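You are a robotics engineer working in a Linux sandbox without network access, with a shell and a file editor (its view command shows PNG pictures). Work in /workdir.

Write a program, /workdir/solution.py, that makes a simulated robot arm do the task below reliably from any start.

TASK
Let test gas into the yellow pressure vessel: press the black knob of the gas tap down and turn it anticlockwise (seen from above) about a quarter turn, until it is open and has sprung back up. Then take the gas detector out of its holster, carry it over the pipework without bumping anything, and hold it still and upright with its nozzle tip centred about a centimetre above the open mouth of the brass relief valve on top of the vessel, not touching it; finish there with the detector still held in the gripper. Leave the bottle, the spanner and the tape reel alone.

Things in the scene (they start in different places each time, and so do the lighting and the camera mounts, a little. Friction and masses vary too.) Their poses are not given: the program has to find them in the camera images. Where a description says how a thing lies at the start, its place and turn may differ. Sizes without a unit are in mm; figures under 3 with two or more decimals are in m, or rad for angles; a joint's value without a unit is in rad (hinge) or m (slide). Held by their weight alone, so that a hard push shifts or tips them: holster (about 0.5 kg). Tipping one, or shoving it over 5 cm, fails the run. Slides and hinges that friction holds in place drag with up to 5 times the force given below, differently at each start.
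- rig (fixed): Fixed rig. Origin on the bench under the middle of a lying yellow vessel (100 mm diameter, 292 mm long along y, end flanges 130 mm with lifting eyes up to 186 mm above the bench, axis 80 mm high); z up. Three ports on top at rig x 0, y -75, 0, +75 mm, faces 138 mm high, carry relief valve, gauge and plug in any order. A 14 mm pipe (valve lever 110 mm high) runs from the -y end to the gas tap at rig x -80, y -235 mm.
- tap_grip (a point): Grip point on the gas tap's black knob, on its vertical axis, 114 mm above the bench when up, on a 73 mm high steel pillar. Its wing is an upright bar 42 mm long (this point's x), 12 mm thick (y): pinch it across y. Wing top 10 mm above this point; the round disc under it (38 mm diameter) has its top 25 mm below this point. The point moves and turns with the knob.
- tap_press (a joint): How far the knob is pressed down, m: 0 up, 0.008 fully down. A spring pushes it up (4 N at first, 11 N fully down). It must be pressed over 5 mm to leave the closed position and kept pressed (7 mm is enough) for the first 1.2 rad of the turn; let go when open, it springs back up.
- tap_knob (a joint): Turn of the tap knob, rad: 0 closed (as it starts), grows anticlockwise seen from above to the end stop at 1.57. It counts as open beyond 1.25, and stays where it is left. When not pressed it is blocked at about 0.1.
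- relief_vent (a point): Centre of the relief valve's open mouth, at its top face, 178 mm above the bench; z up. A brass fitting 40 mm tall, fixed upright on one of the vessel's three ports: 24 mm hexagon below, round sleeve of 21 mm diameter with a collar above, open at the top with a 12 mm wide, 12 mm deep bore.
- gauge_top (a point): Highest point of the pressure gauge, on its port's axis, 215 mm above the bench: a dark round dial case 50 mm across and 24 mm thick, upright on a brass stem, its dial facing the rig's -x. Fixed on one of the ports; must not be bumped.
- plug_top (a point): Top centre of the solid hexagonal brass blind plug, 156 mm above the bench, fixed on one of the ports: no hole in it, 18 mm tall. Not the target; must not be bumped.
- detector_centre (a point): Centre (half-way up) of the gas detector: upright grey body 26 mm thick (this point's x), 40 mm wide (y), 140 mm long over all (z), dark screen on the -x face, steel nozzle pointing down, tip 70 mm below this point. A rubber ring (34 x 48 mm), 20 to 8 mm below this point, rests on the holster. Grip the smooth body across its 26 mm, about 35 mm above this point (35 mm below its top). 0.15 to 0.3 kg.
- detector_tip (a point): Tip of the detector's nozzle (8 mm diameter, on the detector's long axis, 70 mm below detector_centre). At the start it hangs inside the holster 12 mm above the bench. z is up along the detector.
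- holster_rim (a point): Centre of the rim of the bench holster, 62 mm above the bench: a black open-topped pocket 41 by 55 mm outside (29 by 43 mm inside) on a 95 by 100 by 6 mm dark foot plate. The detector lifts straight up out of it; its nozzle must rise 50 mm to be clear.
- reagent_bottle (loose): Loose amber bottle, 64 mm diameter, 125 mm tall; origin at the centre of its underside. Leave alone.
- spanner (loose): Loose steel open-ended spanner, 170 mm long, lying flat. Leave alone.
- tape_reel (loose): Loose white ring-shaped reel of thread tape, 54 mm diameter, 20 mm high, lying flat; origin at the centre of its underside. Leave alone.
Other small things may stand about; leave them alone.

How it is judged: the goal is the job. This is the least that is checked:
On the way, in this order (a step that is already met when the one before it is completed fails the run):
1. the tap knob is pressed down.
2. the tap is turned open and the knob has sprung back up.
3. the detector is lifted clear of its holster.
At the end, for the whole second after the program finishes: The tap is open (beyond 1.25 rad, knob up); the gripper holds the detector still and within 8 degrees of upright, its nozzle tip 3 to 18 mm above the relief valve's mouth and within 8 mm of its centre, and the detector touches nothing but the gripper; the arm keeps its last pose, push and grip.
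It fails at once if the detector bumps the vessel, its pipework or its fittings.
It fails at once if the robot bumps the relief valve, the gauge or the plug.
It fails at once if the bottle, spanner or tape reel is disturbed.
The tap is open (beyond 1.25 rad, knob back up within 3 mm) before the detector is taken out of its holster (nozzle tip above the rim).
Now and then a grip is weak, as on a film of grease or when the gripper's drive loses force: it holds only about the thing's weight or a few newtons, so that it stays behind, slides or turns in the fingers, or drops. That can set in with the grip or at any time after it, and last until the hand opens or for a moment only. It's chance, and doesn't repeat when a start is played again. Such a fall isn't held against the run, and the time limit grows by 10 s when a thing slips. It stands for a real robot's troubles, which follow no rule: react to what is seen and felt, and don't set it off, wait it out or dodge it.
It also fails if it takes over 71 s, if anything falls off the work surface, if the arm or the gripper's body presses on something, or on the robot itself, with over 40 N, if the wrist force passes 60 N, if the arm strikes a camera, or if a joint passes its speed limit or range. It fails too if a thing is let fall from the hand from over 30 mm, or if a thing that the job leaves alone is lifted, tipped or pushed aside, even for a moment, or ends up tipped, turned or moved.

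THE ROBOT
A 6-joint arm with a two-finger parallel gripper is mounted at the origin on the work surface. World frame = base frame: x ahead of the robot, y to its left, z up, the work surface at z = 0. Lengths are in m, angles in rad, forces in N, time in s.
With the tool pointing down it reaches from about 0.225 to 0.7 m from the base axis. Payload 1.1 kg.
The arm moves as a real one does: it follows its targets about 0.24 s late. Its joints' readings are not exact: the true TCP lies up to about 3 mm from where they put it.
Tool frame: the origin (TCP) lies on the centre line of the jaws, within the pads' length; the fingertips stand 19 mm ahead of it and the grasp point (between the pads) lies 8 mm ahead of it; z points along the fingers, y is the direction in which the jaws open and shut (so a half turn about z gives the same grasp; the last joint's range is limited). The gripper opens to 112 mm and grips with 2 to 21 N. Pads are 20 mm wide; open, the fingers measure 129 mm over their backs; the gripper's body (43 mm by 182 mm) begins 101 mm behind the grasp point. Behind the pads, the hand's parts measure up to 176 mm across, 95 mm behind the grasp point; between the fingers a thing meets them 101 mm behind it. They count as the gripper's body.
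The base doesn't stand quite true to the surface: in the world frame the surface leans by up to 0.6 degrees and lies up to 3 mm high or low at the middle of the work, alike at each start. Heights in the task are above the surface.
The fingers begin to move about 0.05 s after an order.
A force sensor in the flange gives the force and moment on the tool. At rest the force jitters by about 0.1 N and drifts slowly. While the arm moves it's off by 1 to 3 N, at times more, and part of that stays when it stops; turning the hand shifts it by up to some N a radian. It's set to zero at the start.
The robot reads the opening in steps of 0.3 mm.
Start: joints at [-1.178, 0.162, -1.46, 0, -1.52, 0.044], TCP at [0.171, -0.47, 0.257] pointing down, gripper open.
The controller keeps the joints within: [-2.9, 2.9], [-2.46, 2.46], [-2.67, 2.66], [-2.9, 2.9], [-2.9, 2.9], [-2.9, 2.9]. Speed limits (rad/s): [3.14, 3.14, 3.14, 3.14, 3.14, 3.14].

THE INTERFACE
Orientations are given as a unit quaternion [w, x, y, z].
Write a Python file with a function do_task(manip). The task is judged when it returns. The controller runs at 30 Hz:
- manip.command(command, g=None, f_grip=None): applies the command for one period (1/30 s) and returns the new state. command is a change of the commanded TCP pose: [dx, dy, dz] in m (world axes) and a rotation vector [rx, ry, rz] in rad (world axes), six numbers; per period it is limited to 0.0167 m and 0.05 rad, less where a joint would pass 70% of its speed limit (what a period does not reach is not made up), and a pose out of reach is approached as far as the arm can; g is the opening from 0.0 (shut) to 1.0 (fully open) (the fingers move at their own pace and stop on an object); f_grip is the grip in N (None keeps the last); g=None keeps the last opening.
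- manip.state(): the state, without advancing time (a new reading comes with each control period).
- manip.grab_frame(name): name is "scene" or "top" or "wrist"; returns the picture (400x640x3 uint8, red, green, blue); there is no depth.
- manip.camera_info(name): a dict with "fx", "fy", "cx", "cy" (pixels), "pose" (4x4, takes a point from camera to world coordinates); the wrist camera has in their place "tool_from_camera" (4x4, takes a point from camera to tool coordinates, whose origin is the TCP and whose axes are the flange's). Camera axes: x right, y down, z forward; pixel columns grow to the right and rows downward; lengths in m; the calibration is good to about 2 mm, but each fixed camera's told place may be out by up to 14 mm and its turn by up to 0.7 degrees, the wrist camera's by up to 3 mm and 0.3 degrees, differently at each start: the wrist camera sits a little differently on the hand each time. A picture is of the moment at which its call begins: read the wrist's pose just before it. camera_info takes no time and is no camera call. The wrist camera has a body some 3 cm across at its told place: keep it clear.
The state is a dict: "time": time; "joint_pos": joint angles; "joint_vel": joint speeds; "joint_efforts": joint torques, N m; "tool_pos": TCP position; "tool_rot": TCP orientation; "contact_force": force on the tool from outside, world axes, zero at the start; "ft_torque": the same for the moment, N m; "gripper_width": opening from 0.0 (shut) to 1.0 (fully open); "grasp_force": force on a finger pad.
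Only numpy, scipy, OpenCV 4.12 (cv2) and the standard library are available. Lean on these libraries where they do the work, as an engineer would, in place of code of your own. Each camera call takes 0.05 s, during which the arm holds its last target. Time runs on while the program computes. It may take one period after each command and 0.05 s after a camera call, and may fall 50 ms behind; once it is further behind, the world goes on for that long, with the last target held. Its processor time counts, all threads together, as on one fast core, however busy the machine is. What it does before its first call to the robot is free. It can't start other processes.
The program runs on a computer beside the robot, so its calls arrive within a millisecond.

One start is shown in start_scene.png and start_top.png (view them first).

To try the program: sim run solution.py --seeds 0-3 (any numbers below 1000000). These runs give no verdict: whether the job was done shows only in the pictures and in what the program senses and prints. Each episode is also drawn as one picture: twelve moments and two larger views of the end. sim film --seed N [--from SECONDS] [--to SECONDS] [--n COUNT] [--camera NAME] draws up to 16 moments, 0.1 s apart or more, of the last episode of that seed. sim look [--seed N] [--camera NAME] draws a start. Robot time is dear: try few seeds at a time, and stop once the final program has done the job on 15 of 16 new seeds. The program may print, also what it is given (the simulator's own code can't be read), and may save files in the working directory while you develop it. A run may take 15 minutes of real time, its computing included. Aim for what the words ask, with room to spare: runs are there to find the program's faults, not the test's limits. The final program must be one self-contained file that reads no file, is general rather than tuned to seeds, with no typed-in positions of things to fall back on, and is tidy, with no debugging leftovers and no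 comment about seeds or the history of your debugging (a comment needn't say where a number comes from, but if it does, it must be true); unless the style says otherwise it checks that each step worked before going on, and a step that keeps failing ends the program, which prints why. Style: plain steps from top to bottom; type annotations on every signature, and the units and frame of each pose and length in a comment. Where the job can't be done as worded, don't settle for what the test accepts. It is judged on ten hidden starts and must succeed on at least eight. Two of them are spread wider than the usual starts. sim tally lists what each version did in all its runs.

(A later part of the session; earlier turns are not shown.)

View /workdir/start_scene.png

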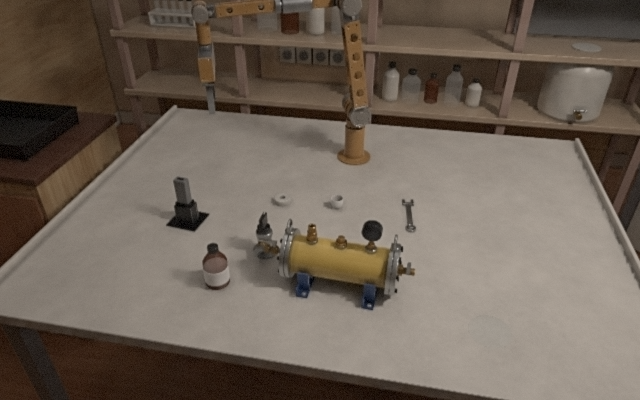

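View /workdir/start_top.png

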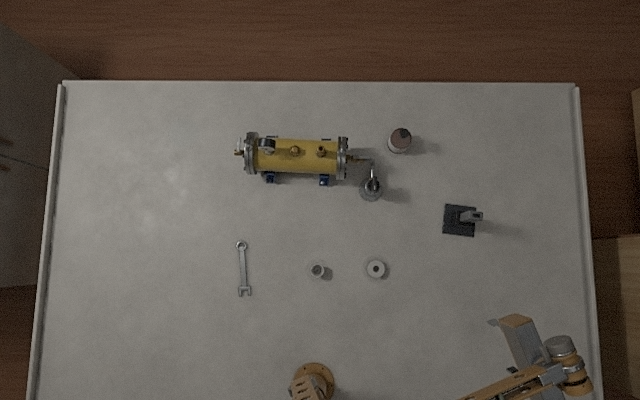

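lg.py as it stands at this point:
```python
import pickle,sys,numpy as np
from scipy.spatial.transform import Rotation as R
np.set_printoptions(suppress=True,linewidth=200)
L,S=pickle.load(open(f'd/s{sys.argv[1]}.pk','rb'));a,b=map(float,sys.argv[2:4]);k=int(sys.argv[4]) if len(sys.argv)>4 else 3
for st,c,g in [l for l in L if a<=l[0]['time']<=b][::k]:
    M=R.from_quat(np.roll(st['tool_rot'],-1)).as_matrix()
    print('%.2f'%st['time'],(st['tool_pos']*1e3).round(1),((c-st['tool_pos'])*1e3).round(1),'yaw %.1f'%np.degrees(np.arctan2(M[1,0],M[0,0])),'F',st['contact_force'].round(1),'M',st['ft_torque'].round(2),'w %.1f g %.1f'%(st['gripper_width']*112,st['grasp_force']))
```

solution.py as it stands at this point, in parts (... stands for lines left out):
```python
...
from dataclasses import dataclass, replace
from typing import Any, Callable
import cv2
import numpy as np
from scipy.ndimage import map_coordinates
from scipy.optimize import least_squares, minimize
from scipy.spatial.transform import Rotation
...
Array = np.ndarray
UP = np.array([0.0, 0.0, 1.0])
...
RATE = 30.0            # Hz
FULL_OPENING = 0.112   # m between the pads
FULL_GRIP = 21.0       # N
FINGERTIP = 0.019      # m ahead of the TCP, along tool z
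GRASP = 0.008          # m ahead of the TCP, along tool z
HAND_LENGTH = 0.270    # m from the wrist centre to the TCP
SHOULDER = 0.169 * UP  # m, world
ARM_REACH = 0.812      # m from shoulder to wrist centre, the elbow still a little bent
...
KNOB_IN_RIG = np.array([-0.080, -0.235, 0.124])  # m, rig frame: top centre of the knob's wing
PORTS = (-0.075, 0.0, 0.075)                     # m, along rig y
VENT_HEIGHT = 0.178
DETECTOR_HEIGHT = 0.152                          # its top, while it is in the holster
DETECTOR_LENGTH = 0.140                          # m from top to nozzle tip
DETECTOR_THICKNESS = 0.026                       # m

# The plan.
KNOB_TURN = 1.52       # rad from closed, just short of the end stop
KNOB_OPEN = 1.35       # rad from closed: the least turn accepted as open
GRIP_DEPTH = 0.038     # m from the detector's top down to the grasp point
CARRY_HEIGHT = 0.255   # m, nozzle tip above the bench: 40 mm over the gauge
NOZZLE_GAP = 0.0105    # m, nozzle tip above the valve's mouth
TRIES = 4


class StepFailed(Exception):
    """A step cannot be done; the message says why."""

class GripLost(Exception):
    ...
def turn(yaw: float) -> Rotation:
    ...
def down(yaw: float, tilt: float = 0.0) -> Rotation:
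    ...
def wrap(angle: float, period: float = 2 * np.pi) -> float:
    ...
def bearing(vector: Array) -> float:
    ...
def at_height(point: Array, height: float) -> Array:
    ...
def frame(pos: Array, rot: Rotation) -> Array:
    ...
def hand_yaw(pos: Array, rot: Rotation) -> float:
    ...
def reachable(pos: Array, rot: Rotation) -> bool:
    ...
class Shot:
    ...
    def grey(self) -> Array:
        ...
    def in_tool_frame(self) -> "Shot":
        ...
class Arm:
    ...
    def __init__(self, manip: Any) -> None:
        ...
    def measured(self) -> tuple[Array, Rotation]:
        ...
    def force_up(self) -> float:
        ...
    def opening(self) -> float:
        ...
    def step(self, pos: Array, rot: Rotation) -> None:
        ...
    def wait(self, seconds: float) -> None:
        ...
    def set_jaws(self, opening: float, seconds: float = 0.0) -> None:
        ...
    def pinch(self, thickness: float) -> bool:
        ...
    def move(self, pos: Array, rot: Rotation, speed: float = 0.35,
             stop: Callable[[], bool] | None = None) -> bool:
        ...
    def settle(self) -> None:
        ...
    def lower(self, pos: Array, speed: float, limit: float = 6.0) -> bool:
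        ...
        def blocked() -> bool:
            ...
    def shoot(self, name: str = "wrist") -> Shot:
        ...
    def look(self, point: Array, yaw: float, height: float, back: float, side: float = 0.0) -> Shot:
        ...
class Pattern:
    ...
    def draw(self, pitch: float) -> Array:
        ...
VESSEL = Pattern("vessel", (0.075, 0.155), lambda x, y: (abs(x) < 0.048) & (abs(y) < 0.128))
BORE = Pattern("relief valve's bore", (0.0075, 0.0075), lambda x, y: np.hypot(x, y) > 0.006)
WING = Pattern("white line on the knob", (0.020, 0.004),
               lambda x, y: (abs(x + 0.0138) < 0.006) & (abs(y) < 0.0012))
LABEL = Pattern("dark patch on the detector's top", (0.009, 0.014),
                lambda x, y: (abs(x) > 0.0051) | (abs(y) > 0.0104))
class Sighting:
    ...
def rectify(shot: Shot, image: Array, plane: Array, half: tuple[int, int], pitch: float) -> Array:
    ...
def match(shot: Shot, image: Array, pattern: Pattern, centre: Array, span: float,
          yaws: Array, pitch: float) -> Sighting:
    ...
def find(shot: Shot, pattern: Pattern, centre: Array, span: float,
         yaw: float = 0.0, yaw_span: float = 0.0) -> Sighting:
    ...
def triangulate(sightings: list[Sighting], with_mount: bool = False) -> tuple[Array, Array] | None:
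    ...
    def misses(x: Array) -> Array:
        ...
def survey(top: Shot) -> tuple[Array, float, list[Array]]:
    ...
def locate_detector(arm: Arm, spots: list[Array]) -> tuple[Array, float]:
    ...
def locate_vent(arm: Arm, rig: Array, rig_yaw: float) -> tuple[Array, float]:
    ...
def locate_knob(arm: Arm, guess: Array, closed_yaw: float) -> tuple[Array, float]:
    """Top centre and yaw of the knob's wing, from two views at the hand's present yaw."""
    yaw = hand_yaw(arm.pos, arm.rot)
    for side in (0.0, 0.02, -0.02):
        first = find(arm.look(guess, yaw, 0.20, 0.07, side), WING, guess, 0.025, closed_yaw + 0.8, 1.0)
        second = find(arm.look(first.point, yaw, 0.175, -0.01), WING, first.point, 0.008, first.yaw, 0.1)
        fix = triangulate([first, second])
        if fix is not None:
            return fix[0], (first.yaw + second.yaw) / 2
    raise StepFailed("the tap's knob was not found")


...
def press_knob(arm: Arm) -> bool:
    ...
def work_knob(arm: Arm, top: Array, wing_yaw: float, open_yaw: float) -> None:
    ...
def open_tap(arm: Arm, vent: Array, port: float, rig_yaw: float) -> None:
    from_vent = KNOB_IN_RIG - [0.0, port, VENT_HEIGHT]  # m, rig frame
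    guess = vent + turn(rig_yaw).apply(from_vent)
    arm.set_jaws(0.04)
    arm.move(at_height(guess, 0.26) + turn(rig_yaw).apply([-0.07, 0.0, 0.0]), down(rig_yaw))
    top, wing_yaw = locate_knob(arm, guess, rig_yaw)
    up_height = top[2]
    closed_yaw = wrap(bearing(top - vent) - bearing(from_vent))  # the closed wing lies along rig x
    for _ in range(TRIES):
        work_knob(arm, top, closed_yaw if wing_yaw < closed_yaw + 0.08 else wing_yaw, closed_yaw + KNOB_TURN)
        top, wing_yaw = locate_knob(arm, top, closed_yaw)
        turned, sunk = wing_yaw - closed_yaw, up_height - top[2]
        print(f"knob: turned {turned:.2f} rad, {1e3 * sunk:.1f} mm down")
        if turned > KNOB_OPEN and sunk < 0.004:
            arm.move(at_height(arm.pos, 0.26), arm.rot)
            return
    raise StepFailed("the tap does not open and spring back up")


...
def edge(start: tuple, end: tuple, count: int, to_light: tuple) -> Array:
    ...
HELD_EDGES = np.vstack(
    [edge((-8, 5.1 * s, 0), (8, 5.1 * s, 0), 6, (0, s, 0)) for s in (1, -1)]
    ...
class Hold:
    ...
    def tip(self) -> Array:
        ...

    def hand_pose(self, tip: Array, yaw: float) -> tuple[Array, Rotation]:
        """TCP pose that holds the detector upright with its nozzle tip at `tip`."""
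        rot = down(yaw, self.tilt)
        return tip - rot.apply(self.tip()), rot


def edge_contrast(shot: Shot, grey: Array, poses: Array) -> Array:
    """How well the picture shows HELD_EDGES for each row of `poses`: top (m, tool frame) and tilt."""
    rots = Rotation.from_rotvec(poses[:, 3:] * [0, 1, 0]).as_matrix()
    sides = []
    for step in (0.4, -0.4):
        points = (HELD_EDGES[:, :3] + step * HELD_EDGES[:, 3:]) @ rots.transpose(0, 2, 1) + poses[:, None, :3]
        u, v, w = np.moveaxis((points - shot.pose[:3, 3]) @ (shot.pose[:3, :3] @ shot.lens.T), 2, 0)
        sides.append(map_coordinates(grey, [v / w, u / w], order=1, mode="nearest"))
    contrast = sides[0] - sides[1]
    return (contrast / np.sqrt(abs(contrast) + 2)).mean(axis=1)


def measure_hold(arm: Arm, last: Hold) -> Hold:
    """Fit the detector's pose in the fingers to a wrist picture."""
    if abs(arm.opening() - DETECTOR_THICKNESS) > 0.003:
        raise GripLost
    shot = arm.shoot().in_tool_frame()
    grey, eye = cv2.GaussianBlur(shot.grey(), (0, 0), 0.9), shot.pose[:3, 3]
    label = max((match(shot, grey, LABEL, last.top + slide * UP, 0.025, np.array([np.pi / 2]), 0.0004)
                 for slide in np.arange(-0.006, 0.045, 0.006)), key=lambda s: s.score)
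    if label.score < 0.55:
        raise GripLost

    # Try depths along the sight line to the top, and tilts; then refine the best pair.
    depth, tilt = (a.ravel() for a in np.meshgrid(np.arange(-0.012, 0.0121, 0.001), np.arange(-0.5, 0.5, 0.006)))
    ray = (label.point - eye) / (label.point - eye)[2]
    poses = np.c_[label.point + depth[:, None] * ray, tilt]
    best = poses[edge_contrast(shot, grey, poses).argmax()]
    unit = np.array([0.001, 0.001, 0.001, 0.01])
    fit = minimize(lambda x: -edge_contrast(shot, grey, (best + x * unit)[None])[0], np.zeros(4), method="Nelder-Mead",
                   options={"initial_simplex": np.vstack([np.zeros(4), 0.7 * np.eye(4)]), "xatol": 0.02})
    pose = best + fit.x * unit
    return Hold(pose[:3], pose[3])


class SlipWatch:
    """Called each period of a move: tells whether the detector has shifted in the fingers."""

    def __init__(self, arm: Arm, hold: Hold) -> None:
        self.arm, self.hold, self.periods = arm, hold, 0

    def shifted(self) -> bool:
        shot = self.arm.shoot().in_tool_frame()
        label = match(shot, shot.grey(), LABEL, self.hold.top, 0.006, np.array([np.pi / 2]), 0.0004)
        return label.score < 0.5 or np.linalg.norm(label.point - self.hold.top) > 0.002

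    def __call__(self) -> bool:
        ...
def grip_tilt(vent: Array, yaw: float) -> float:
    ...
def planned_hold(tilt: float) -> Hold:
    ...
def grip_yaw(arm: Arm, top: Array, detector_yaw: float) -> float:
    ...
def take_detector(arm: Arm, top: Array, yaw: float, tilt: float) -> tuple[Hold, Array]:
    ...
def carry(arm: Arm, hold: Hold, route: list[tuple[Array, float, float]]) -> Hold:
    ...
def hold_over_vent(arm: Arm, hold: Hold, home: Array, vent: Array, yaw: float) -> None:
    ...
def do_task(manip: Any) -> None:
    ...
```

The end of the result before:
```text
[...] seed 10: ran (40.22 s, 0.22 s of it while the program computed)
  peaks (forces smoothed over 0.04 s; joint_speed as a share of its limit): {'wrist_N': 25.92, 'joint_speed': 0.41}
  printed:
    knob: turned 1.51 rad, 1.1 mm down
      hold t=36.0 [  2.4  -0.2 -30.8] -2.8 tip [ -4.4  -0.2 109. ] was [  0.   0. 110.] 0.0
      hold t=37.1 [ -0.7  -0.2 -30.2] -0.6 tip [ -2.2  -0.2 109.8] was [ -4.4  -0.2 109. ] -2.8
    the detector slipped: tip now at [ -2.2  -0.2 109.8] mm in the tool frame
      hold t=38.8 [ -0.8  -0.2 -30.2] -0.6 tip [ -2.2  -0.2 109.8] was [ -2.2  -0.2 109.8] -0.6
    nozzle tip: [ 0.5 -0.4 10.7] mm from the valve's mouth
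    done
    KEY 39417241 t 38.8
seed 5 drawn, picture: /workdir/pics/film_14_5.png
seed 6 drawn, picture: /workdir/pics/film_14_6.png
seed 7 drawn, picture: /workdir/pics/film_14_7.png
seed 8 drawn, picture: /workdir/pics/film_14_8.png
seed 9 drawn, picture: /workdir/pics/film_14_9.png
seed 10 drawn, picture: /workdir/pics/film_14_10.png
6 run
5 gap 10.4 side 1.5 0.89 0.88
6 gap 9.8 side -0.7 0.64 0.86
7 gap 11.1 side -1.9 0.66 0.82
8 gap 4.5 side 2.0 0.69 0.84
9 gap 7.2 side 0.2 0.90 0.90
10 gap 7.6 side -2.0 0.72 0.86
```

```bash
cd /workdir; grep tri last.txt; python3 lg.py 5 27 36 4; cat > ov.py <<'E'
import pickle,sys,cv2,numpy as np
ims=[]
for a in sys.argv[1:]:
    s,t=a.split(':');L,S=pickle.load(open(f'd/s{s}.pk','rb'));n,st,ci,im=min([x for x in S if x[0]=='wrist'],key=lambda x:abs(x[1]['time']+.05-float(t)))
    b=cv2.resize(cv2.convertScaleAbs(im[150:400,240:400,::-1],alpha=1.8),None,fx=3,fy=3,interpolation=cv2.INTER_CUBIC);cv2.putText(b,a,(5,20),0,.7,(0,0,255),2);ims.append(b)
while len(ims)%4:ims.append(ims[0]*0)
cv2.imwrite('m.png',np.vstack([np.hstack(ims[i:i+4]) for i in range(0,len(ims),4)]))
E
python3 ov.py 7:33.2 7:35.6 8:36 8:37.1 10:36 10:37.1 9:36 9:38.4
```

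View /workdir/m.png

```text
      tri [0.98, 0.98, 0.98] [-5.7 -5.7 -5.7] (array([ 574.1, -421.6,  147.1]), array([-1.5, -1.6]))
      tri [0.94, 0.92, 0.94] [0. 0. 0.] (array([547.1,  60.4, 173.9]), '')
      tri [0.97, 0.95] [-4.3 -2.9] (array([ 454. , -170.5,  121.1]), '')
      tri [0.97, 0.96] [83.6 84.5] (array([ 452.8, -169.7,  120.1]), '')
      tri [0.99, 0.99, 0.92] [26.4 25.5 26.4] (array([ 364.2, -256.4,  153.2]), array([ 1.2, -1.4]))
      tri [0.92, 0.93, 0.93] [0. 0. 0.] (array([686.3,  15. , 176.8]), '')
      tri [0.97, 0.85] [-0. -4.] (array([ 604. , -219.8,  123.9]), '')
      tri [0.92, 0.96] [85.4 86.3] (array([ 602.3, -218.5,  121.2]), '')
      tri [0.99, 0.98, 0.99] [-13.8 -14.6 -13.8] (array([ 520.6, -249.4,  150.3]), array([ 1. , -0.1]))
      tri [0.9, 0.93, 0.92] [0. 0. 0.] (array([648.8,  14.9, 175.6]), '')
      tri [0.89, 0.92] [-7.4 -7.4] (array([ 555.6, -138.7,  122.1]), '')
      tri [0.9, 0.94] [81.3 82.1] (array([ 554.5, -137.7,  121. ]), '')
      tri [0.99, 0.99, 0.99] [26.9 26.9 26.9] (array([ 567.5, -246.2,  149.8]), array([ 1.5, -0. ]))
      tri [0.96, 0.93, 0.95] [0. 0. 0.] (array([546.6, 199.7, 176.6]), '')
      tri [0.88, 0.95] [8.  9.7] (array([514.1, -47.7, 123.2]), '')
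      tri [0.91, 0.92] [97.2 97.2] (array([512.8, -46.6, 122.6]), '')
      tri [0.99, 0.98, 0.99] [-25.5 -26.4 -25.5] (array([ 550.8, -365.6,  149.5]), array([ 0.2, -2.1]))
      tri [0.9, 0.9, 0.9] [0. 0. 0.] (array([521.5, 252.9, 177.4]), '')
      tri [0.97, 0.94] [ 9.5 11.2] (array([501.5, -67.6, 124. ]), '')
      tri [0.96, 0.97] [97.7 99.4] (array([499.9, -67.5, 121.5]), '')
      tri [0.98, 0.99, 0.99] [18.9 18.  18. ] (array([ 375.6, -350.3,  148.6]), array([2.5, 1.3]))
      tri [0.96, 0.96, 0.95] [0. 0. 0.] (array([638.7,  74.7, 173.9]), '')
      tri [0.88, 0.92] [-10. -10.] (array([ 530.2, -150.2,  120.4]), '')
      tri [0.93, 0.94] [79.8 79.8] (array([ 529.1, -148.6,  119.3]), '')
27.00 [ 573.6 -430.3  188.8] [-0.3  9.2 -6.8] yaw 84.4 F [ 1.  -5.6  0.2] M [-0.36 -0.05  0.22] w 55.0 g 0.0
27.13 [ 573.8 -423.3  184.9] [-0.5  2.2 -7.3] yaw 84.6 F [ 1.2 -5.9  0.6] M [-0.34 -0.03  0.22] w 55.0 g 0.0
27.27 [ 575.7 -419.4  180.7] [ -2.4  -1.7 -14.4] yaw 84.7 F [ 0.5 -5.   0.4] M [-0.33 -0.02  0.21] w 55.0 g 0.0
27.40 [ 574.6 -420.4  172.5] [ -1.3  -0.7 -21. ] yaw 84.5 F [ 0.7 -5.4  0. ] M [-0.35 -0.01  0.2 ] w 55.0 g 0.0
27.53 [ 573.8 -421.3  160.5] [ -0.5   0.2 -24.3] yaw 84.4 F [ 0.7 -4.9  0.4] M [-0.34 -0.03  0.19] w 55.0 g 0.0
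27.67 [ 573.2 -422.2  148. ] [  0.1   1.1 -24.2] yaw 84.3 F [ 0.5 -5.7  1. ] M [-0.34 -0.03  0.22] w 55.0 g 0.0
27.80 [ 573.3 -422.4  136.6] [  0.    1.3 -19.2] yaw 84.3 F [ 0.4 -5.4  0.4] M [-0.33 -0.05  0.2 ] w 55.0 g 0.0
27.93 [ 573.5 -421.7  126.3] [-0.1  0.6 -9.2] yaw 84.3 F [ 0.9 -4.7  0.3] M [-0.34 -0.02  0.19] w 55.0 g 0.0
28.07 [ 573.5 -421.5  121. ] [-0.2  0.4 -3.9] yaw 84.4 F [ 0.  -5.5  0.7] M [-0.33 -0.01  0.2 ] w 55.0 g 0.0
28.20 [ 573.6 -421.6  118.8] [-0.2  0.5 -1.8] yaw 84.4 F [ 0.7 -5.3  0.2] M [-0.34 -0.03  0.2 ] w 55.0 g 0.0
28.33 [ 573.6 -421.5  117.9] [-0.3  0.4 -0.9] yaw 84.4 F [ 0.8 -5.4  0.3] M [-0.35 -0.05  0.21] w 55.0 g 0.0
28.47 [ 573.7 -421.3  117.5] [-0.4  0.2 -0.5] yaw 84.4 F [ 0.5 -5.4  0.3] M [-0.34 -0.02  0.2 ] w 44.5 g 0.0
28.60 [ 573.7 -421.2  117.3] [-0.4  0.1 -0.3] yaw 84.4 F [ 1.5 -5.4  0.2] M [-0.3   0.14  0.2 ] w 27.2 g 1.1
28.73 [ 573.5 -421.2  117.3] [-0.2  0.1 -0.2] yaw 84.4 F [-0.2 -5.   0.9] M [-0.25  0.11  0.2 ] w 26.1 g 20.9
28.87 [ 573.5 -421.2  117.3] [-0.2  0.1 -0.2] yaw 84.4 F [ 0.1 -4.9  1.1] M [-0.23  0.1   0.21] w 26.1 g 20.9
29.00 [ 573.5 -421.2  117.3] [-0.2  0.1 -0.2] yaw 84.4 F [-0.2 -4.9  0.9] M [-0.22  0.1   0.21] w 26.1 g 20.9
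29.13 [ 573.5 -421.2  117.3] [-0.2  0.1  3.3] yaw 84.4 F [ 0.  -4.9  1.1] M [-0.23  0.11  0.2 ] w 26.1 g 20.9
29.32 [ 573.3 -421.1  117.4] [-0.   0.  10.7] yaw 84.4 F [ 0.8 -5.2 -1. ] M [-0.34 -0.04  0.21] w 26.1 g 14.1
29.45 [ 573.4 -421.   121.2] [-0.1 -0.1 13.8] yaw 84.4 F [ 0.8 -5.5 -1.5] M [-0.33 -0.1   0.2 ] w 26.1 g 14.1
29.63 [ 572.9 -420.2  127.1] [ 0.4 -0.9  4.4] yaw 84.4 F [ 0.6 -5.5 -2.4] M [-0.32 -0.06  0.2 ] w 26.1 g 21.0
29.77 [ 573.1 -420.4  129. ] [ 0.2 -0.8 -4.9] yaw 84.4 F [ 0.1 -5.5 -2.6] M [-0.34 -0.04  0.2 ] w 26.1 g 21.0
29.90 [ 574.3 -421.3  128.5] [ -1.    0.2 -10.4] yaw 84.4 F [ 0.  -5.  -1.3] M [-0.25  0.03  0.19] w 26.1 g 21.0
30.03 [ 573.9 -422.1  124. ] [-0.6  1.  -7. ] yaw 84.3 F [ 0.7 -5.6 -1.6] M [-0.33 -0.02  0.2 ] w 26.1 g 21.0
30.17 [ 574.1 -421.7  121.9] [-0.7  0.6 -4.8] yaw 84.4 F [ 0.5 -5.4  1.1] M [-0.22  0.09  0.2 ] w 26.1 g 21.0
30.30 [ 574.1 -421.8  121.8] [-0.7  0.6 -4.5] yaw 84.4 F [-0.5 -4.3  4.2] M [-0.01  0.38  0.2 ] w 26.1 g 21.0
30.43 [ 574.1 -421.8  121.8] [-0.7  0.6 -2.8] yaw 84.4 F [-0.8 -3.8  5.8] M [0.07 0.53 0.2 ] w 26.1 g 21.0
30.57 [ 574.1 -421.7  121.8] [-0.7  0.6 -0.9] yaw 84.4 F [-0.8 -3.8  5.3] M [0.07 0.5  0.2 ] w 26.1 g 21.0
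30.70 [ 574.  -421.7  121.8] [-0.7  0.6  0. ] yaw 84.4 F [ 0.2 -4.6  4.6] M [-0.14  0.22  0.19] w 26.1 g 21.0
30.83 [ 574.9 -422.1  120.5] [-1.5  1.   1.3] yaw 84.4 F [ 0.9 -5.4 -0.1] M [-0.34 -0.03  0.19] w 32.4 g 0.0
30.97 [ 573.2 -420.8  120.7] [ 0.1 -0.3  1.2] yaw 84.4 F [ 0.9 -5.3 -0.2] M [-0.32 -0.07  0.21] w 49.2 g 0.0
31.10 [ 572.7 -420.3  120.9] [ 0.6 -0.8  0.9] yaw 84.4 F [ 0.7 -5.2 -0. ] M [-0.31 -0.06  0.19] w 54.7 g 0.0
31.23 [ 573.  -420.5  121.6] [ 0.3 -0.6  6. ] yaw 84.4 F [ 0.4 -5.6 -0.1] M [-0.32 -0.03  0.19] w 55.0 g 0.0
31.37 [ 573.2 -420.7  125.1] [ 0.1 -0.4 23. ] yaw 84.4 F [ 1.3 -5.9 -0.6] M [-0.33 -0.08  0.2 ] w 55.0 g 0.0
31.50 [ 573.4 -420.8  136. ] [-0.1 -0.3 37.7] yaw 84.4 F [ 0.9 -5.3 -1. ] M [-0.32 -0.06  0.2 ] w 55.0 g 0.0
31.63 [ 574.  -421.2  155.6] [-0.7  0.1 38.6] yaw 84.4 F [ 0.3 -5.7 -0.9] M [-0.31 -0.05  0.19] w 55.0 g 0.0
31.77 [ 574.5 -421.5  176.2] [-1.2  0.4 23.8] yaw 84.4 F [ 0.8 -6.3 -0.7] M [-0.32 -0.06  0.2 ] w 55.0 g 0.0
31.90 [ 574.4 -421.5  189.6] [-1.3 -3.7 10.4] yaw 84.4 F [ 1.  -5.3 -0.3] M [-0.32 -0.06  0.22] w 55.0 g 0.0
32.03 [ 575.2 -422.1  198.6] [ -2.6 -11.4   1.4] yaw 84.6 F [ 0.3 -5.5  0.3] M [-0.32 -0.04  0.2 ] w 55.0 g 0.0
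32.17 [ 576.2 -425.6  201.3] [ -4.  -14.8  -1.3] yaw 84.8 F [ 0.6 -5.2 -0.3] M [-0.3  -0.03  0.19] w 55.0 g 0.0
32.30 [ 573.8 -434.1  200.6] [-1.7 -7.4 -0.6] yaw 84.5 F [ 1.2 -4.5  0.1] M [-0.3  -0.04  0.18] w 55.0 g 0.0
32.43 [ 570.5 -441.6  200.2] [ 1.5  0.1 -0.2] yaw 84.1 F [ 0.4 -5.3  0.2] M [-0.37  0.    0.19] w 55.0 g 0.0
32.57 [ 571.1 -442.3  200.1] [ 0.9  0.8 -0.1] yaw 84.2 F [ 0.9 -5.   0.4] M [-0.32 -0.04  0.2 ] w 55.0 g 0.0
32.70 [ 571.5 -442.5  200.1] [ 0.6  1.  -0.1] yaw 84.3 F [ 0.7 -5.1  0.1] M [-0.3  -0.03  0.19] w 55.0 g 0.0
32.88 [ 571.6 -442.5  200.1] [ 0.8  3.4 -2.3] yaw 84.3 F [ 0.6 -5.   0. ] M [-0.33 -0.03  0.2 ] w 55.0 g 0.0
33.02 [ 573.3 -441.7  198.5] [ 0.1 10.1 -7.5] yaw 84.4 F [ 0.5 -5.2  0.4] M [-0.34 -0.02  0.2 ] w 55.0 g 0.0
33.15 [ 574.5 -436.7  192.6] [-0.1 12.5 -8.4] yaw 84.4 F [ 1.  -5.9  0. ] M [-0.36 -0.05  0.2 ] w 55.0 g 0.0
33.28 [ 574.  -428.8  187.7] [ 0.6  6.9 -5.9] yaw 84.4 F [ 0.9 -5.2  0.4] M [-0.35  0.01  0.23] w 55.0 g 0.0
33.42 [ 576.  -422.9  184.1] [-1.4  1.1 -8.8] yaw 84.6 F [-0.1 -6.6  0.3] M [-0.35 -0.03  0.2 ] w 55.0 g 0.0
33.55 [ 576.9 -420.5  179.1] [ -2.2  -1.4 -16.3] yaw 84.7 F [ 0.1 -5.9  0.8] M [-0.35 -0.03  0.22] w 55.0 g 0.0
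33.68 [ 575.8 -421.4  169.8] [ -1.2  -0.4 -22.2] yaw 84.5 F [ 0.8 -5.9  0.6] M [-0.36 -0.03  0.2 ] w 55.0 g 0.0
33.82 [ 575.  -422.3  157.3] [ -0.4   0.5 -24.6] yaw 84.4 F [ 0.9 -6.1  0.3] M [-0.32 -0.05  0.21] w 55.0 g 0.0
33.95 [ 574.4 -423.2  145. ] [  0.2   1.3 -23.4] yaw 84.3 F [ 0.9 -5.5  0.9] M [-0.32 -0.04  0.2 ] w 55.0 g 0.0
34.08 [ 574.7 -423.   133.7] [ -0.1   1.2 -16.7] yaw 84.3 F [ 0.5 -5.2  0.7] M [-0.32 -0.02  0.19] w 55.0 g 0.0
34.22 [ 574.8 -422.4  124.6] [-0.2  0.6 -7.5] yaw 84.3 F [ 0.6 -5.2  0.8] M [-0.34 -0.02  0.21] w 55.0 g 0.0
34.35 [ 574.9 -422.3  120.3] [-0.2  0.5 -3.2] yaw 84.4 F [ 0.7 -5.2  0.4] M [-0.34 -0.02  0.2 ] w 55.0 g 0.0
34.48 [ 574.9 -422.3  118.5] [-0.3  0.4 -1.5] yaw 84.4 F [ 0.8 -5.4  0.3] M [-0.34 -0.03  0.2 ] w 55.0 g 0.0
34.62 [ 575.1 -422.1  117.8] [-0.4  0.2 -0.7] yaw 84.4 F [ 0.7 -5.3  0.3] M [-0.36 -0.04  0.21] w 54.4 g 0.0
34.75 [ 575.1 -422.   117.4] [-0.5  0.1 -0.4] yaw 84.4 F [ 0.6 -5.3  0.4] M [-0.33 -0.04  0.21] w 40.4 g 0.0
34.88 [ 574.8 -421.9  117.3] [-0.1  0.1 -0.2] yaw 84.4 F [ 0.2 -4.6  1.4] M [-0.15  0.15  0.22] w 26.1 g 20.9
35.02 [ 574.8 -421.9  117.3] [-0.1  0.1 -0.2] yaw 84.4 F [ 0.  -4.5  0.8] M [-0.17  0.07  0.22] w 26.1 g 20.9
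35.15 [ 574.6 -421.9  117.3] [ 0.   0.1 -0.2] yaw 84.4 F [-0.4 -4.7  1.3] M [-0.22  0.27  0.2 ] w 26.1 g 21.0
35.28 [ 574.6 -421.9  117.3] [0.  0.1 0. ] yaw 84.4 F [-0.1 -4.8  1.2] M [-0.21  0.28  0.23] w 26.1 g 21.0
35.42 [ 574.6 -421.9  117.3] [0.  0.1 5. ] yaw 84.4 F [-0.3 -4.7  1.2] M [-0.22  0.26  0.22] w 26.1 g 21.0
35.60 [ 574.4 -421.8  117.6] [ 0.3 -0.  12.4] yaw 84.4 F [ 0.5 -5.4 -2.3] M [-0.34 -0.04  0.21] w 26.1 g 21.0
35.78 [ 573.4 -421.2  124.2] [ 1.3 -0.7 11.9] yaw 84.4 F [ 0.3 -5.3 -2.1] M [-0.33  0.    0.22] w 26.1 g 21.0
35.92 [ 574.8 -421.8  128.9] [-0.1 -0.   9.6] yaw 84.4 F [ 1.  -5.1 -2.6] M [-0.33 -0.07  0.21] w 26.1 g 21.0
```

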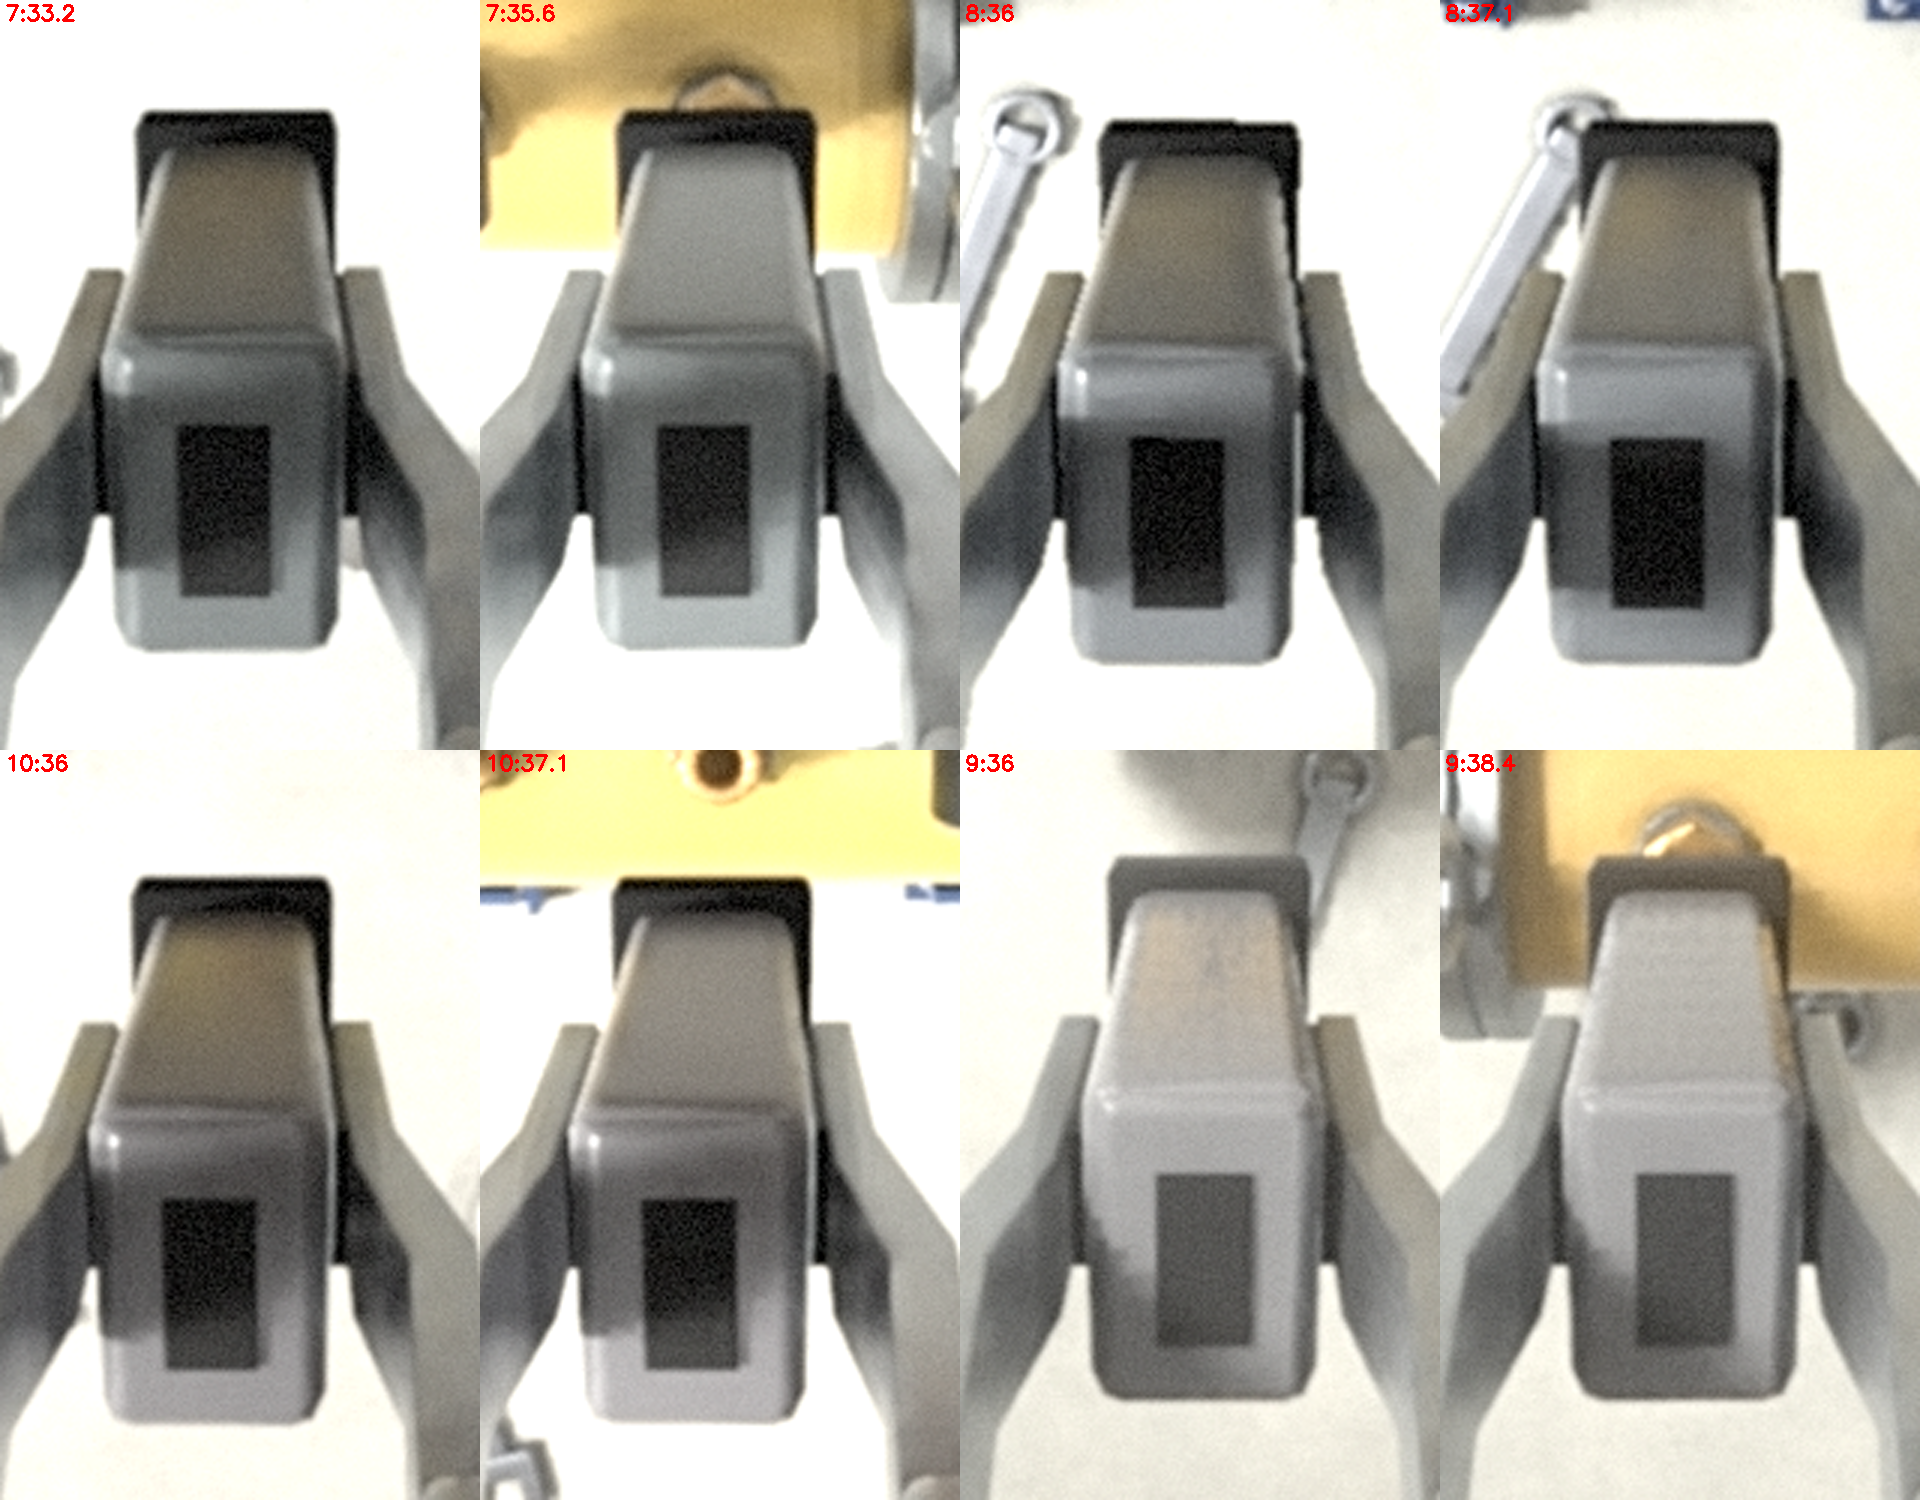

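```bash
cd /workdir; python3 - <<'E'
s=open('solution.py').read()
a=s.index("def measure_hold");b=s.index("    # Try depths along")
s=s[:a]+'''def held_label(shot: Shot, top: Array, span: float) -> Sighting:
    """The patch on the held detector, within `span` m of `top` (tool frame, like `shot`).

    Matches the slopes of log brightness, since the hand's shadow often lies across the patch.
    """
    def slopes(image: Array) -> Array:
        return np.dstack(np.gradient(image))

    pitch = 0.0004
    template, n = LABEL.draw(pitch), round(span / pitch)
    half = (template.shape[1] // 2 + n, template.shape[0] // 2 + n)
    patch = rectify(shot, shot.grey(), frame(top, turn(np.pi / 2)), half, pitch)
    patch = np.log(cv2.GaussianBlur(patch, (0, 0), 1.2) + 15)
    _, score, _, (col, row) = cv2.minMaxLoc(cv2.matchTemplate(slopes(patch), slopes(template), cv2.TM_CCORR_NORMED))
    return Sighting(top + pitch * np.array([n - row, col - n, 0.0]), np.pi / 2, score, shot)


def measure_hold(arm: Arm, last: Hold) -> Hold:
    """Fit the detector's pose in the fingers to a wrist picture."""
    if abs(arm.opening() - DETECTOR_THICKNESS) > 0.003:
        raise GripLost
    shot = arm.shoot().in_tool_frame()
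    grey, eye = cv2.GaussianBlur(shot.grey(), (0, 0), 0.9), shot.pose[:3, 3]
    label = max((held_label(shot, last.top + slide * UP, 0.025) for slide in np.arange(-0.006, 0.045, 0.006)),
                key=lambda s: s.score)
    if label.score < 0.55:
        raise GripLost

'''+s[b:]
s=s.replace('''        shot = self.arm.shoot().in_tool_frame()
        label = match(shot, shot.grey(), LABEL, self.hold.top, 0.006, np.array([np.pi / 2]), 0.0004)
''','''        label = held_label(self.arm.shoot().in_tool_frame(), self.hold.top, 0.006)
''')
open('solution.py','w').write(s)
E
cat > reg.py <<'E'
import solution as S, pickle, numpy as np, cv2,time,sys
from solution import *
np.set_printoptions(suppress=True,precision=1,linewidth=200)
ME={0:(2.5,-1.5),1:(1.7,1.4),2:(2.7,-1.5),3:(.7,-.7),4:(.1,-.7),5:(-1.5,-1.6),6:(1.2,-1.4),7:(1,-.1),8:(1.5,0),9:(.2,-2.1),10:(2.5,1.3)}
class A:
    def opening(s):return .026
    def shoot(s):return s.sh
for s in ME:
    L,Sh=pickle.load(open(f'd/s{s}.pk','rb')); W=[x for x in Sh if x[0]=='wrist' and abs(x[1]['gripper_width']*112-26)<1 and x[1]['tool_pos'][2]>.2]; out=[];lab=[];t=time.time()
    for n,st,ci,im in W[::2]:
        K=np.array([[ci['fx'],0,ci['cx']],[0,ci['fy'],ci['cy']],[0,0,1]]);M=np.array(ci['tool_from_camera']);M[:2,3]+=np.array(ME[s])*1e-3
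        a=A();a.sh=Shot(im,K,M,np.eye(4));h=planned_hold(-.02*(s==4))
        l=held_label(a.sh,h.top,.006);lab.append(np.r_[(l.point-h.top)[:2]*1e3,l.score*100])
        r=measure_hold(a,h);out.append(np.r_[r.tip()[[0,2]]*1e3,np.degrees(r.tilt)])
    print(s,'label',np.min(lab,0),np.max(lab,0),'fit',np.min(out,0),np.median(out,0),np.max(out,0),round((time.time()-t)/len(out),3))
E
python3 reg.py
```

```text
0 label [ 0.4 -0.8 83.5] [ 0.8  0.  93.1] fit [ -0.9 108.9  -0.7] [ -0.1 109.7  -0.4] [  0.4 110.1  -0.1] 0.105
1 label [ 0.4  0.  89. ] [ 0.4  0.  94.8] fit [ -2.7 109.   -1.1] [ -0.5 110.2  -0.4] [ -0.  111.4  -0.2] 0.105
2 label [ 0.4 -0.8 86.5] [ 0.8 -0.4 92.8] fit [ -3.7 109.4  -1.5] [ -0.5 110.2  -0.4] [  0.8 111.   -0. ] 0.1
3 label [ 0.   0.4 85.1] [ 0.   0.4 94.8] fit [ -2.2 104.6  -1.2] [ -0.5 109.3  -0.3] [ 11.8 110.2   3.6] 0.106
4 label [ 0.4  0.  84.3] [ 0.8  0.4 93.8] fit [ -4.  108.1  -2.5] [ -2.1 109.4  -1.5] [ -1.7 110.4  -1.3] 0.1
5 label [ 0.  -0.4 88.9] [ 0.  -0.4 94.7] fit [ -4.1 108.   -1.7] [ -0.1 109.7  -0.2] [  0.2 110.6  -0. ] 0.097
6 label [-0.8 -0.4 87. ] [-0.4  0.  91.1] fit [ -7.1 106.3  -3.4] [ -3.  107.6  -1.9] [ -2.7 110.2  -0.8] 0.1
7 label [ 0.4 -0.4 86.2] [ 0.4  0.  94.9] fit [ -3.1 104.8  -1.5] [ -0.7 110.   -0.4] [ 11.9 110.8   3.5] 0.102
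8 label [-0.4 -0.8 85.3] [ 0.  -0.4 90. ] fit [ -7.5 106.3  -3.8] [ -2.3 109.1  -0.9] [ -1.9 109.9  -0.7] 0.1
9 label [-0.4  0.  88.8] [ 0.   0.  95.6] fit [ -5.3 107.1  -2.4] [ -0.2 108.1  -0.4] [  0.8 109.   -0.1] 0.098
10 label [-0.8 -0.4 86.9] [-0.8  0.  93.2] fit [ -2.2 108.8  -0.8] [ -2.2 109.2  -0.7] [ -1.7 109.8  -0.6] 0.101
```

```bash
cd /workdir; python3 - <<'E'
s=open('solution.py').read()
a=s.index("def edge_contrast");b=s.index("def held_label")
s=s[:a]+'''def hold_cost(shot: Shot, grey: Array, poses: Array) -> Array:
    """How badly each row of `poses`, top centre (m, tool frame) and tilt, explains the picture."""
    rots = Rotation.from_rotvec(poses[:, 3:] * [0, 1, 0]).as_matrix()
    sides = []
    for step in (0.4, -0.4):
        points = (HELD_EDGES[:, :3] + step * HELD_EDGES[:, 3:]) @ rots.transpose(0, 2, 1) + poses[:, None, :3]
        u, v, w = np.moveaxis((points - shot.pose[:3, 3]) @ (shot.pose[:3, :3] @ shot.lens.T), 2, 0)
        sides.append(map_coordinates(grey, [v / w, u / w], order=1, mode="nearest"))
    contrast = sides[0] - sides[1]
    # Sliding down and turning both leave the detector's axis near the grasp point.
    off_centre = poses[:, 0] + (GRASP - poses[:, 2]) * np.tan(poses[:, 3])
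    return 0.25 * np.log1p((off_centre / 0.002) ** 2) - (contrast / np.sqrt(abs(contrast) + 2)).mean(axis=1)


'''+s[b:]
s=s.replace("edge_contrast(shot, grey, poses).argmax()","hold_cost(shot, grey, poses).argmin()").replace("""lambda x: -edge_contrast(shot, grey, (best + x * unit)[None])[0], np.zeros(4), method="Nelder-Mead",""","""lambda x: hold_cost(shot, grey, (best + x * unit)[None])[0], np.zeros(4), method="Nelder-Mead",""")
s=s.replace("    return Hold(pose[:3], pose[3])","    return Hold(held_label(shot, pose[:3], 0.002).point, pose[3])")
s=s.replace("    pitch = 0.0004\n    template","    pitch = 0.0003\n    template").replace("(0, 0), 1.2) + 15","(0, 0), 1.5) + 15")
s=s.replace("np.arange(-0.012, 0.0121, 0.001), np.arange(-0.5, 0.5, 0.006)","np.linspace(-0.012, 0.012, 17), np.arange(-0.5, 0.5, 0.007)")
a=s.index("class SlipWatch")
s=s[:a]+'''class Carrier:
    """Moves the gripped detector by its nozzle tip, and keeps track of how it sits in the fingers."""

    def __init__(self, arm: Arm, hold: Hold) -> None:
        self.arm, self.slips, self.periods = arm, 0, 0
        self.hold = Hold(held_label(arm.shoot().in_tool_frame(), hold.top, 0.004).point, hold.tilt)

    def shifted(self) -> bool:
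        label = held_label(self.arm.shoot().in_tool_frame(), self.hold.top, 0.005)
        return label.score < 0.5 or bool(np.linalg.norm(label.point - self.hold.top) > 0.0013)

    def watch(self) -> bool:
        """For each period of a move: feels the jaws always, and looks every sixth time."""
        self.periods += 1
        return self.arm.opening() < DETECTOR_THICKNESS - 0.003 or (self.periods % 6 == 0 and self.shifted())

    def note_slip(self) -> None:
        self.arm.wait(0.2)
        self.slips += 1
        self.hold = measure_hold(self.arm, self.hold)
        print(f"the detector slipped: its tip is at {np.round(1e3 * self.hold.tip(), 1)} mm in the tool frame")

    def follow(self, route: list[tuple[Array, float, float]], most_slips: int) -> bool:
        """Take the tip through `route` (place, hand yaw, speed in m/s) and come to rest.

        Makes up for slips and goes on more gently. False if the detector needs a new grip.
        """
        for index, (tip, yaw, speed) in enumerate(route):
            while True:
                pose = self.hold.hand_pose(tip, yaw)
                if self.slips > most_slips or not reachable(*pose):
                    return False
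                if self.arm.move(*pose, speed * (0.7 if self.slips else 1.0), self.watch):
                    if index < len(route) - 1:
                        break
                    self.arm.settle()
                    if not self.shifted():
                        break
                self.note_slip()
        return True


# ---------------------------------------------------------------- taking and carrying the detector

def planned_hold(vent: Array, yaw: float) -> Hold:
    """The grip to take: straight from above, or slanted just enough to reach a far valve."""
    for tilt in np.arange(0.0, -0.3, -0.02):
        hold = Hold(GRASP * UP - GRIP_DEPTH * np.array([np.sin(tilt), 0.0, np.cos(tilt)]), tilt)
        if reachable(*hold.hand_pose(vent + 0.04 * UP, yaw)):
            return hold
    raise StepFailed("the relief valve is out of reach")


def grip_yaw(arm: Arm, top: Array, detector_yaw: float) -> float:
    """The nearer of the two hand yaws that grip across the detector and suit the last joint."""
    yaws = [bearing(top) + wrap(detector_yaw + side - bearing(top)) for side in (np.pi / 2, -np.pi / 2)]
    return min((yaw for yaw in yaws if abs(yaw - bearing(top)) < 2.3),
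               key=lambda yaw: abs(yaw - hand_yaw(arm.pos, arm.rot)))


def aim_at_detector(arm: Arm, top: Array, yaw: float, disturbed: bool) -> tuple[Array, float]:
    """Fresh top centre and hand yaw for the grip; a `disturbed` detector's height is measured anew."""
    arm.set_jaws(0.055)
    view = find(arm.look(top, yaw, 0.21, 0.0), LABEL, top, 0.025, yaw + np.pi / 2, 0.3)
    point = view.point if view.score > 0.7 else None
    if disturbed and point is not None:
        fix = triangulate([view, find(arm.look(point, yaw, 0.21, 0.08), LABEL, point, 0.015, view.yaw, 0.1)])
        point = fix and fix[0]
    if point is None:
        raise StepFailed("the detector is not standing in its holster")
    return point, view.yaw - np.pi / 2


def above_holster(home: Array) -> Array:
    """Tip place at carrying height, drawn in towards the base where the arm could not rise that far."""
    return at_height(home * min(1.0, 0.6 / np.linalg.norm(home[:2])), CARRY_HEIGHT)


def draw_out(arm: Arm, hold: Hold, home: Array, yaw: float) -> Carrier | None:
    """Grip the detector, whose tip hangs at `home`, and lift it clear. None if the grip fails."""
    grip, rot = hold.hand_pose(home, yaw)
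    arm.move(grip + 0.075 * UP, rot)
    if arm.lower(grip, 0.12) and arm.pinch(DETECTOR_THICKNESS):
        carrier = Carrier(arm, hold)
        if arm.move(grip + 0.02 * UP, rot, 0.06, carrier.watch) and arm.move(grip + 0.10 * UP, rot, 0.15, carrier.watch):
            return carrier
        print("the detector slipped while being drawn out")
        arm.lower(grip, 0.07, limit=4.0)
    return None


def hold_over_vent(carrier: Carrier, home: Array, holster_yaw: float, vent: Array, yaw: float) -> bool:
    """Carry the detector over the pipework and bring its nozzle down to the valve."""
    if not carrier.follow([(above_holster(home), holster_yaw, 0.3)], most_slips=0, rest=False):
        return False
    # Coming in across the vessel's axis keeps the detector away from the gauge on the way down.
    before = at_height(vent, CARRY_HEIGHT) + turn(yaw).apply([-0.08, 0.0, 0.0])
    route = [(before, yaw, 0.35), (vent + 0.03 * UP, yaw, 0.15), (vent + NOZZLE_GAP * UP, yaw, 0.05)]
    if not carrier.follow(route, most_slips=3):
        return False
    pos, rot = carrier.arm.measured()
    print(f"nozzle tip: {np.round(1e3 * (pos + rot.apply(carrier.hold.tip()) - vent), 1)} mm from the valve's mouth")
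    return True


def put_back(carrier: Carrier, home: Array, yaw: float) -> None:
    """Stand the detector in its holster again, feeling for the pocket."""
    arm = carrier.arm
    route = [(home + 0.10 * UP, yaw, 0.3), (home + 0.055 * UP, yaw, 0.15)]
    if np.linalg.norm((arm.pos - home)[:2]) > 0.15:
        retreat = (above_holster(arm.pos), hand_yaw(arm.pos, arm.rot), 0.2)
        route = [retreat, (above_holster(home), yaw, 0.4)] + route
    if not carrier.follow(route, most_slips=carrier.slips + 10):
        raise StepFailed("the detector keeps slipping in the fingers")
    for shift in (0.0, 0.002, -0.002, 0.004, -0.004):  # m, along the detector's width
        seat, rot = carrier.hold.hand_pose(home + turn(yaw).apply([shift, 0.0, 0.0]), yaw)
        arm.move(seat + 0.035 * UP, rot, 0.1)
        arm.wait(0.2)
        if arm.lower(seat, 0.04, limit=5.0) or arm.pos[2] < seat[2] + 0.007:
            return
    raise StepFailed("the detector does not go back into its holster")


def present_detector(arm: Arm, top: Array, detector_yaw: float, vent: Array, rig_yaw: float) -> None:
    """Take the detector to the valve, gripping it anew at the holster whenever the grip proves weak."""
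    hold, yaw = planned_hold(vent, rig_yaw), grip_yaw(arm, top, detector_yaw)
    for attempt in range(TRIES):
        top, yaw = aim_at_detector(arm, top, yaw, disturbed=attempt > 0)
        home = top - DETECTOR_LENGTH * UP
        try:
            carrier = draw_out(arm, hold, home, yaw)
            if carrier is not None:
                if hold_over_vent(carrier, home, yaw, vent, rig_yaw):
                    return
                put_back(carrier, home, yaw)
        except GripLost:
            print("the detector fell from the fingers")
        arm.set_jaws(0.055, 0.4)
        arm.move(at_height(arm.pos, max(arm.pos[2], 0.21)), arm.rot, speed=0.2)
    raise StepFailed("the detector does not stay in the fingers")


def do_task(manip: Any) -> None:
    arm = Arm(manip)
    try:
        rig, rig_yaw, spots = survey(arm.shoot("top"))
        top, detector_yaw = locate_detector(arm, spots)
        vent, port = locate_vent(arm, rig, rig_yaw)
        open_tap(arm, vent, port, rig_yaw)
        present_detector(arm, top, detector_yaw, vent, rig_yaw)
        print("done")
    except StepFailed as failure:
        print(f"stopped: {failure}")
'''
s=s.replace("most_slips: int) -> bool:","most_slips: int, rest: bool = True) -> bool:").replace("(place, hand yaw, speed in m/s) and come to rest.","(place, hand yaw, speed in m/s) and, with `rest`, settle there.").replace("if index < len(route) - 1:","if index < len(route) - 1 or not rest:")
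s=s.replace("NOZZLE_GAP = 0.0105 ","NOZZLE_GAP = 0.011  ")
s=s.replace('''    for side in (0.0, 0.02, -0.02):
        first''','''    for side in (0.0, 0.02, -0.02):
        # Coming to both views from the same side keeps the joints' play out of the height.
        arm.move(at_height(guess, 0.20) + turn(yaw).apply([-0.085, side, 0.0]), down(yaw))
        arm.wait(0.1)
        first''')
s=s.replace("turn(rig_yaw).apply([-0.07, 0.0, 0.0]), down(rig_yaw))","turn(rig_yaw).apply([-0.085, 0.0, 0.0]), down(rig_yaw))")
open('solution.py','w').write(s)
r=open('reg.py').read().replace("h=planned_hold(-.02*(s==4))","tl=-.02*(s==4);h=Hold(GRASP*UP-GRIP_DEPTH*np.array([np.sin(tl),0,np.cos(tl)]),tl)").replace("[2]>.2]","[2]>.1]")
open('reg.py','w').write(r)
E
python3 reg.py; cat > dips.py <<'E'
import pickle,sys,numpy as np
for s in sys.argv[1:]:
    L,S=pickle.load(open(f'd/s{s}.pk','rb'));g=None;t0=0;o=[]
    for st,c,gg in L:
        if gg is not None:g=gg;t0=st['time']
        if g==0 and st['time']>t0+.55 and st['grasp_force']<19.5:o.append((round(st['time'],1),round(st['grasp_force'],1)))
    if o:print(s,'dips',len(o),o[0],o[-1],min(x[1] for x in o))
E
python3 dips.py 0 1 2 3 4 5 6 7 8 9 10
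```

```text
0 label [ 0.6 -0.6 83.2] [ 0.9  0.  92.8] fit [ -1.4 109.7  -0.8] [ -0.1 110.   -0.2] [  2.7 110.3   0.9] 0.11
1 label [ 0.3  0.  87.4] [ 0.6  0.  93. ] fit [ -3.  106.9  -1.3] [ -0.5 110.5  -0.3] [ 11.  111.1   3.5] 0.108
2 label [ 0.3 -0.6 83.4] [ 0.6 -0.6 92.2] fit [ -4.  109.7  -1.8] [ -0.6 110.4  -0.3] [  2.3 111.3   1.1] 0.106
3 label [ 0.   0.3 84.1] [ 0.3  0.3 94.6] fit [ -2.9 104.8  -1.5] [ -0.5 109.3  -0.4] [ 11.6 110.2   3.6] 0.11
4 label [ 0.3  0.  84.1] [ 0.6  0.3 94. ] fit [ -4.8 108.9  -2.6] [ -2.3 109.5  -1.4] [ -1.8 110.5  -1.3] 0.106
5 label [ 0.  -0.6 88. ] [ 0.3 -0.3 94.1] fit [ -4.  108.7  -1.8] [ -0.2 109.8  -0.2] [  2.5 111.    1.2] 0.109
6 label [-0.6 -0.3 88.4] [-0.6  0.  91.2] fit [ -4.5 106.5  -2.4] [ -2.7 107.4  -1.5] [  0.4 108.7   0.1] 0.109
7 label [ 0.3 -0.3 85.3] [ 0.3  0.  94.6] fit [ -3.  108.8  -1.5] [ -0.7 109.7  -0.4] [  2.2 110.7   0.7] 0.11
8 label [-0.6 -0.9 85.8] [ 0.  -0.6 89.7] fit [ -3.6 106.5  -2.3] [ -2.3 108.7  -1.1] [ -0.4 109.1  -0.4] 0.111
9 label [-0.3 -0.3 90.1] [-0.3  0.  95.9] fit [ -3.7 108.   -1.8] [ -0.2 108.4  -0.3] [  2.1 108.8   0.7] 0.11
10 label [-0.9 -0.3 87. ] [-0.6 -0.3 94.8] fit [ -2.2 107.8  -1. ] [ -2.1 108.6  -0.8] [  1.3 108.9   0.6] 0.108
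5 dips 7 (29.2, 17.1) (29.4, 14.1) 14.1
```

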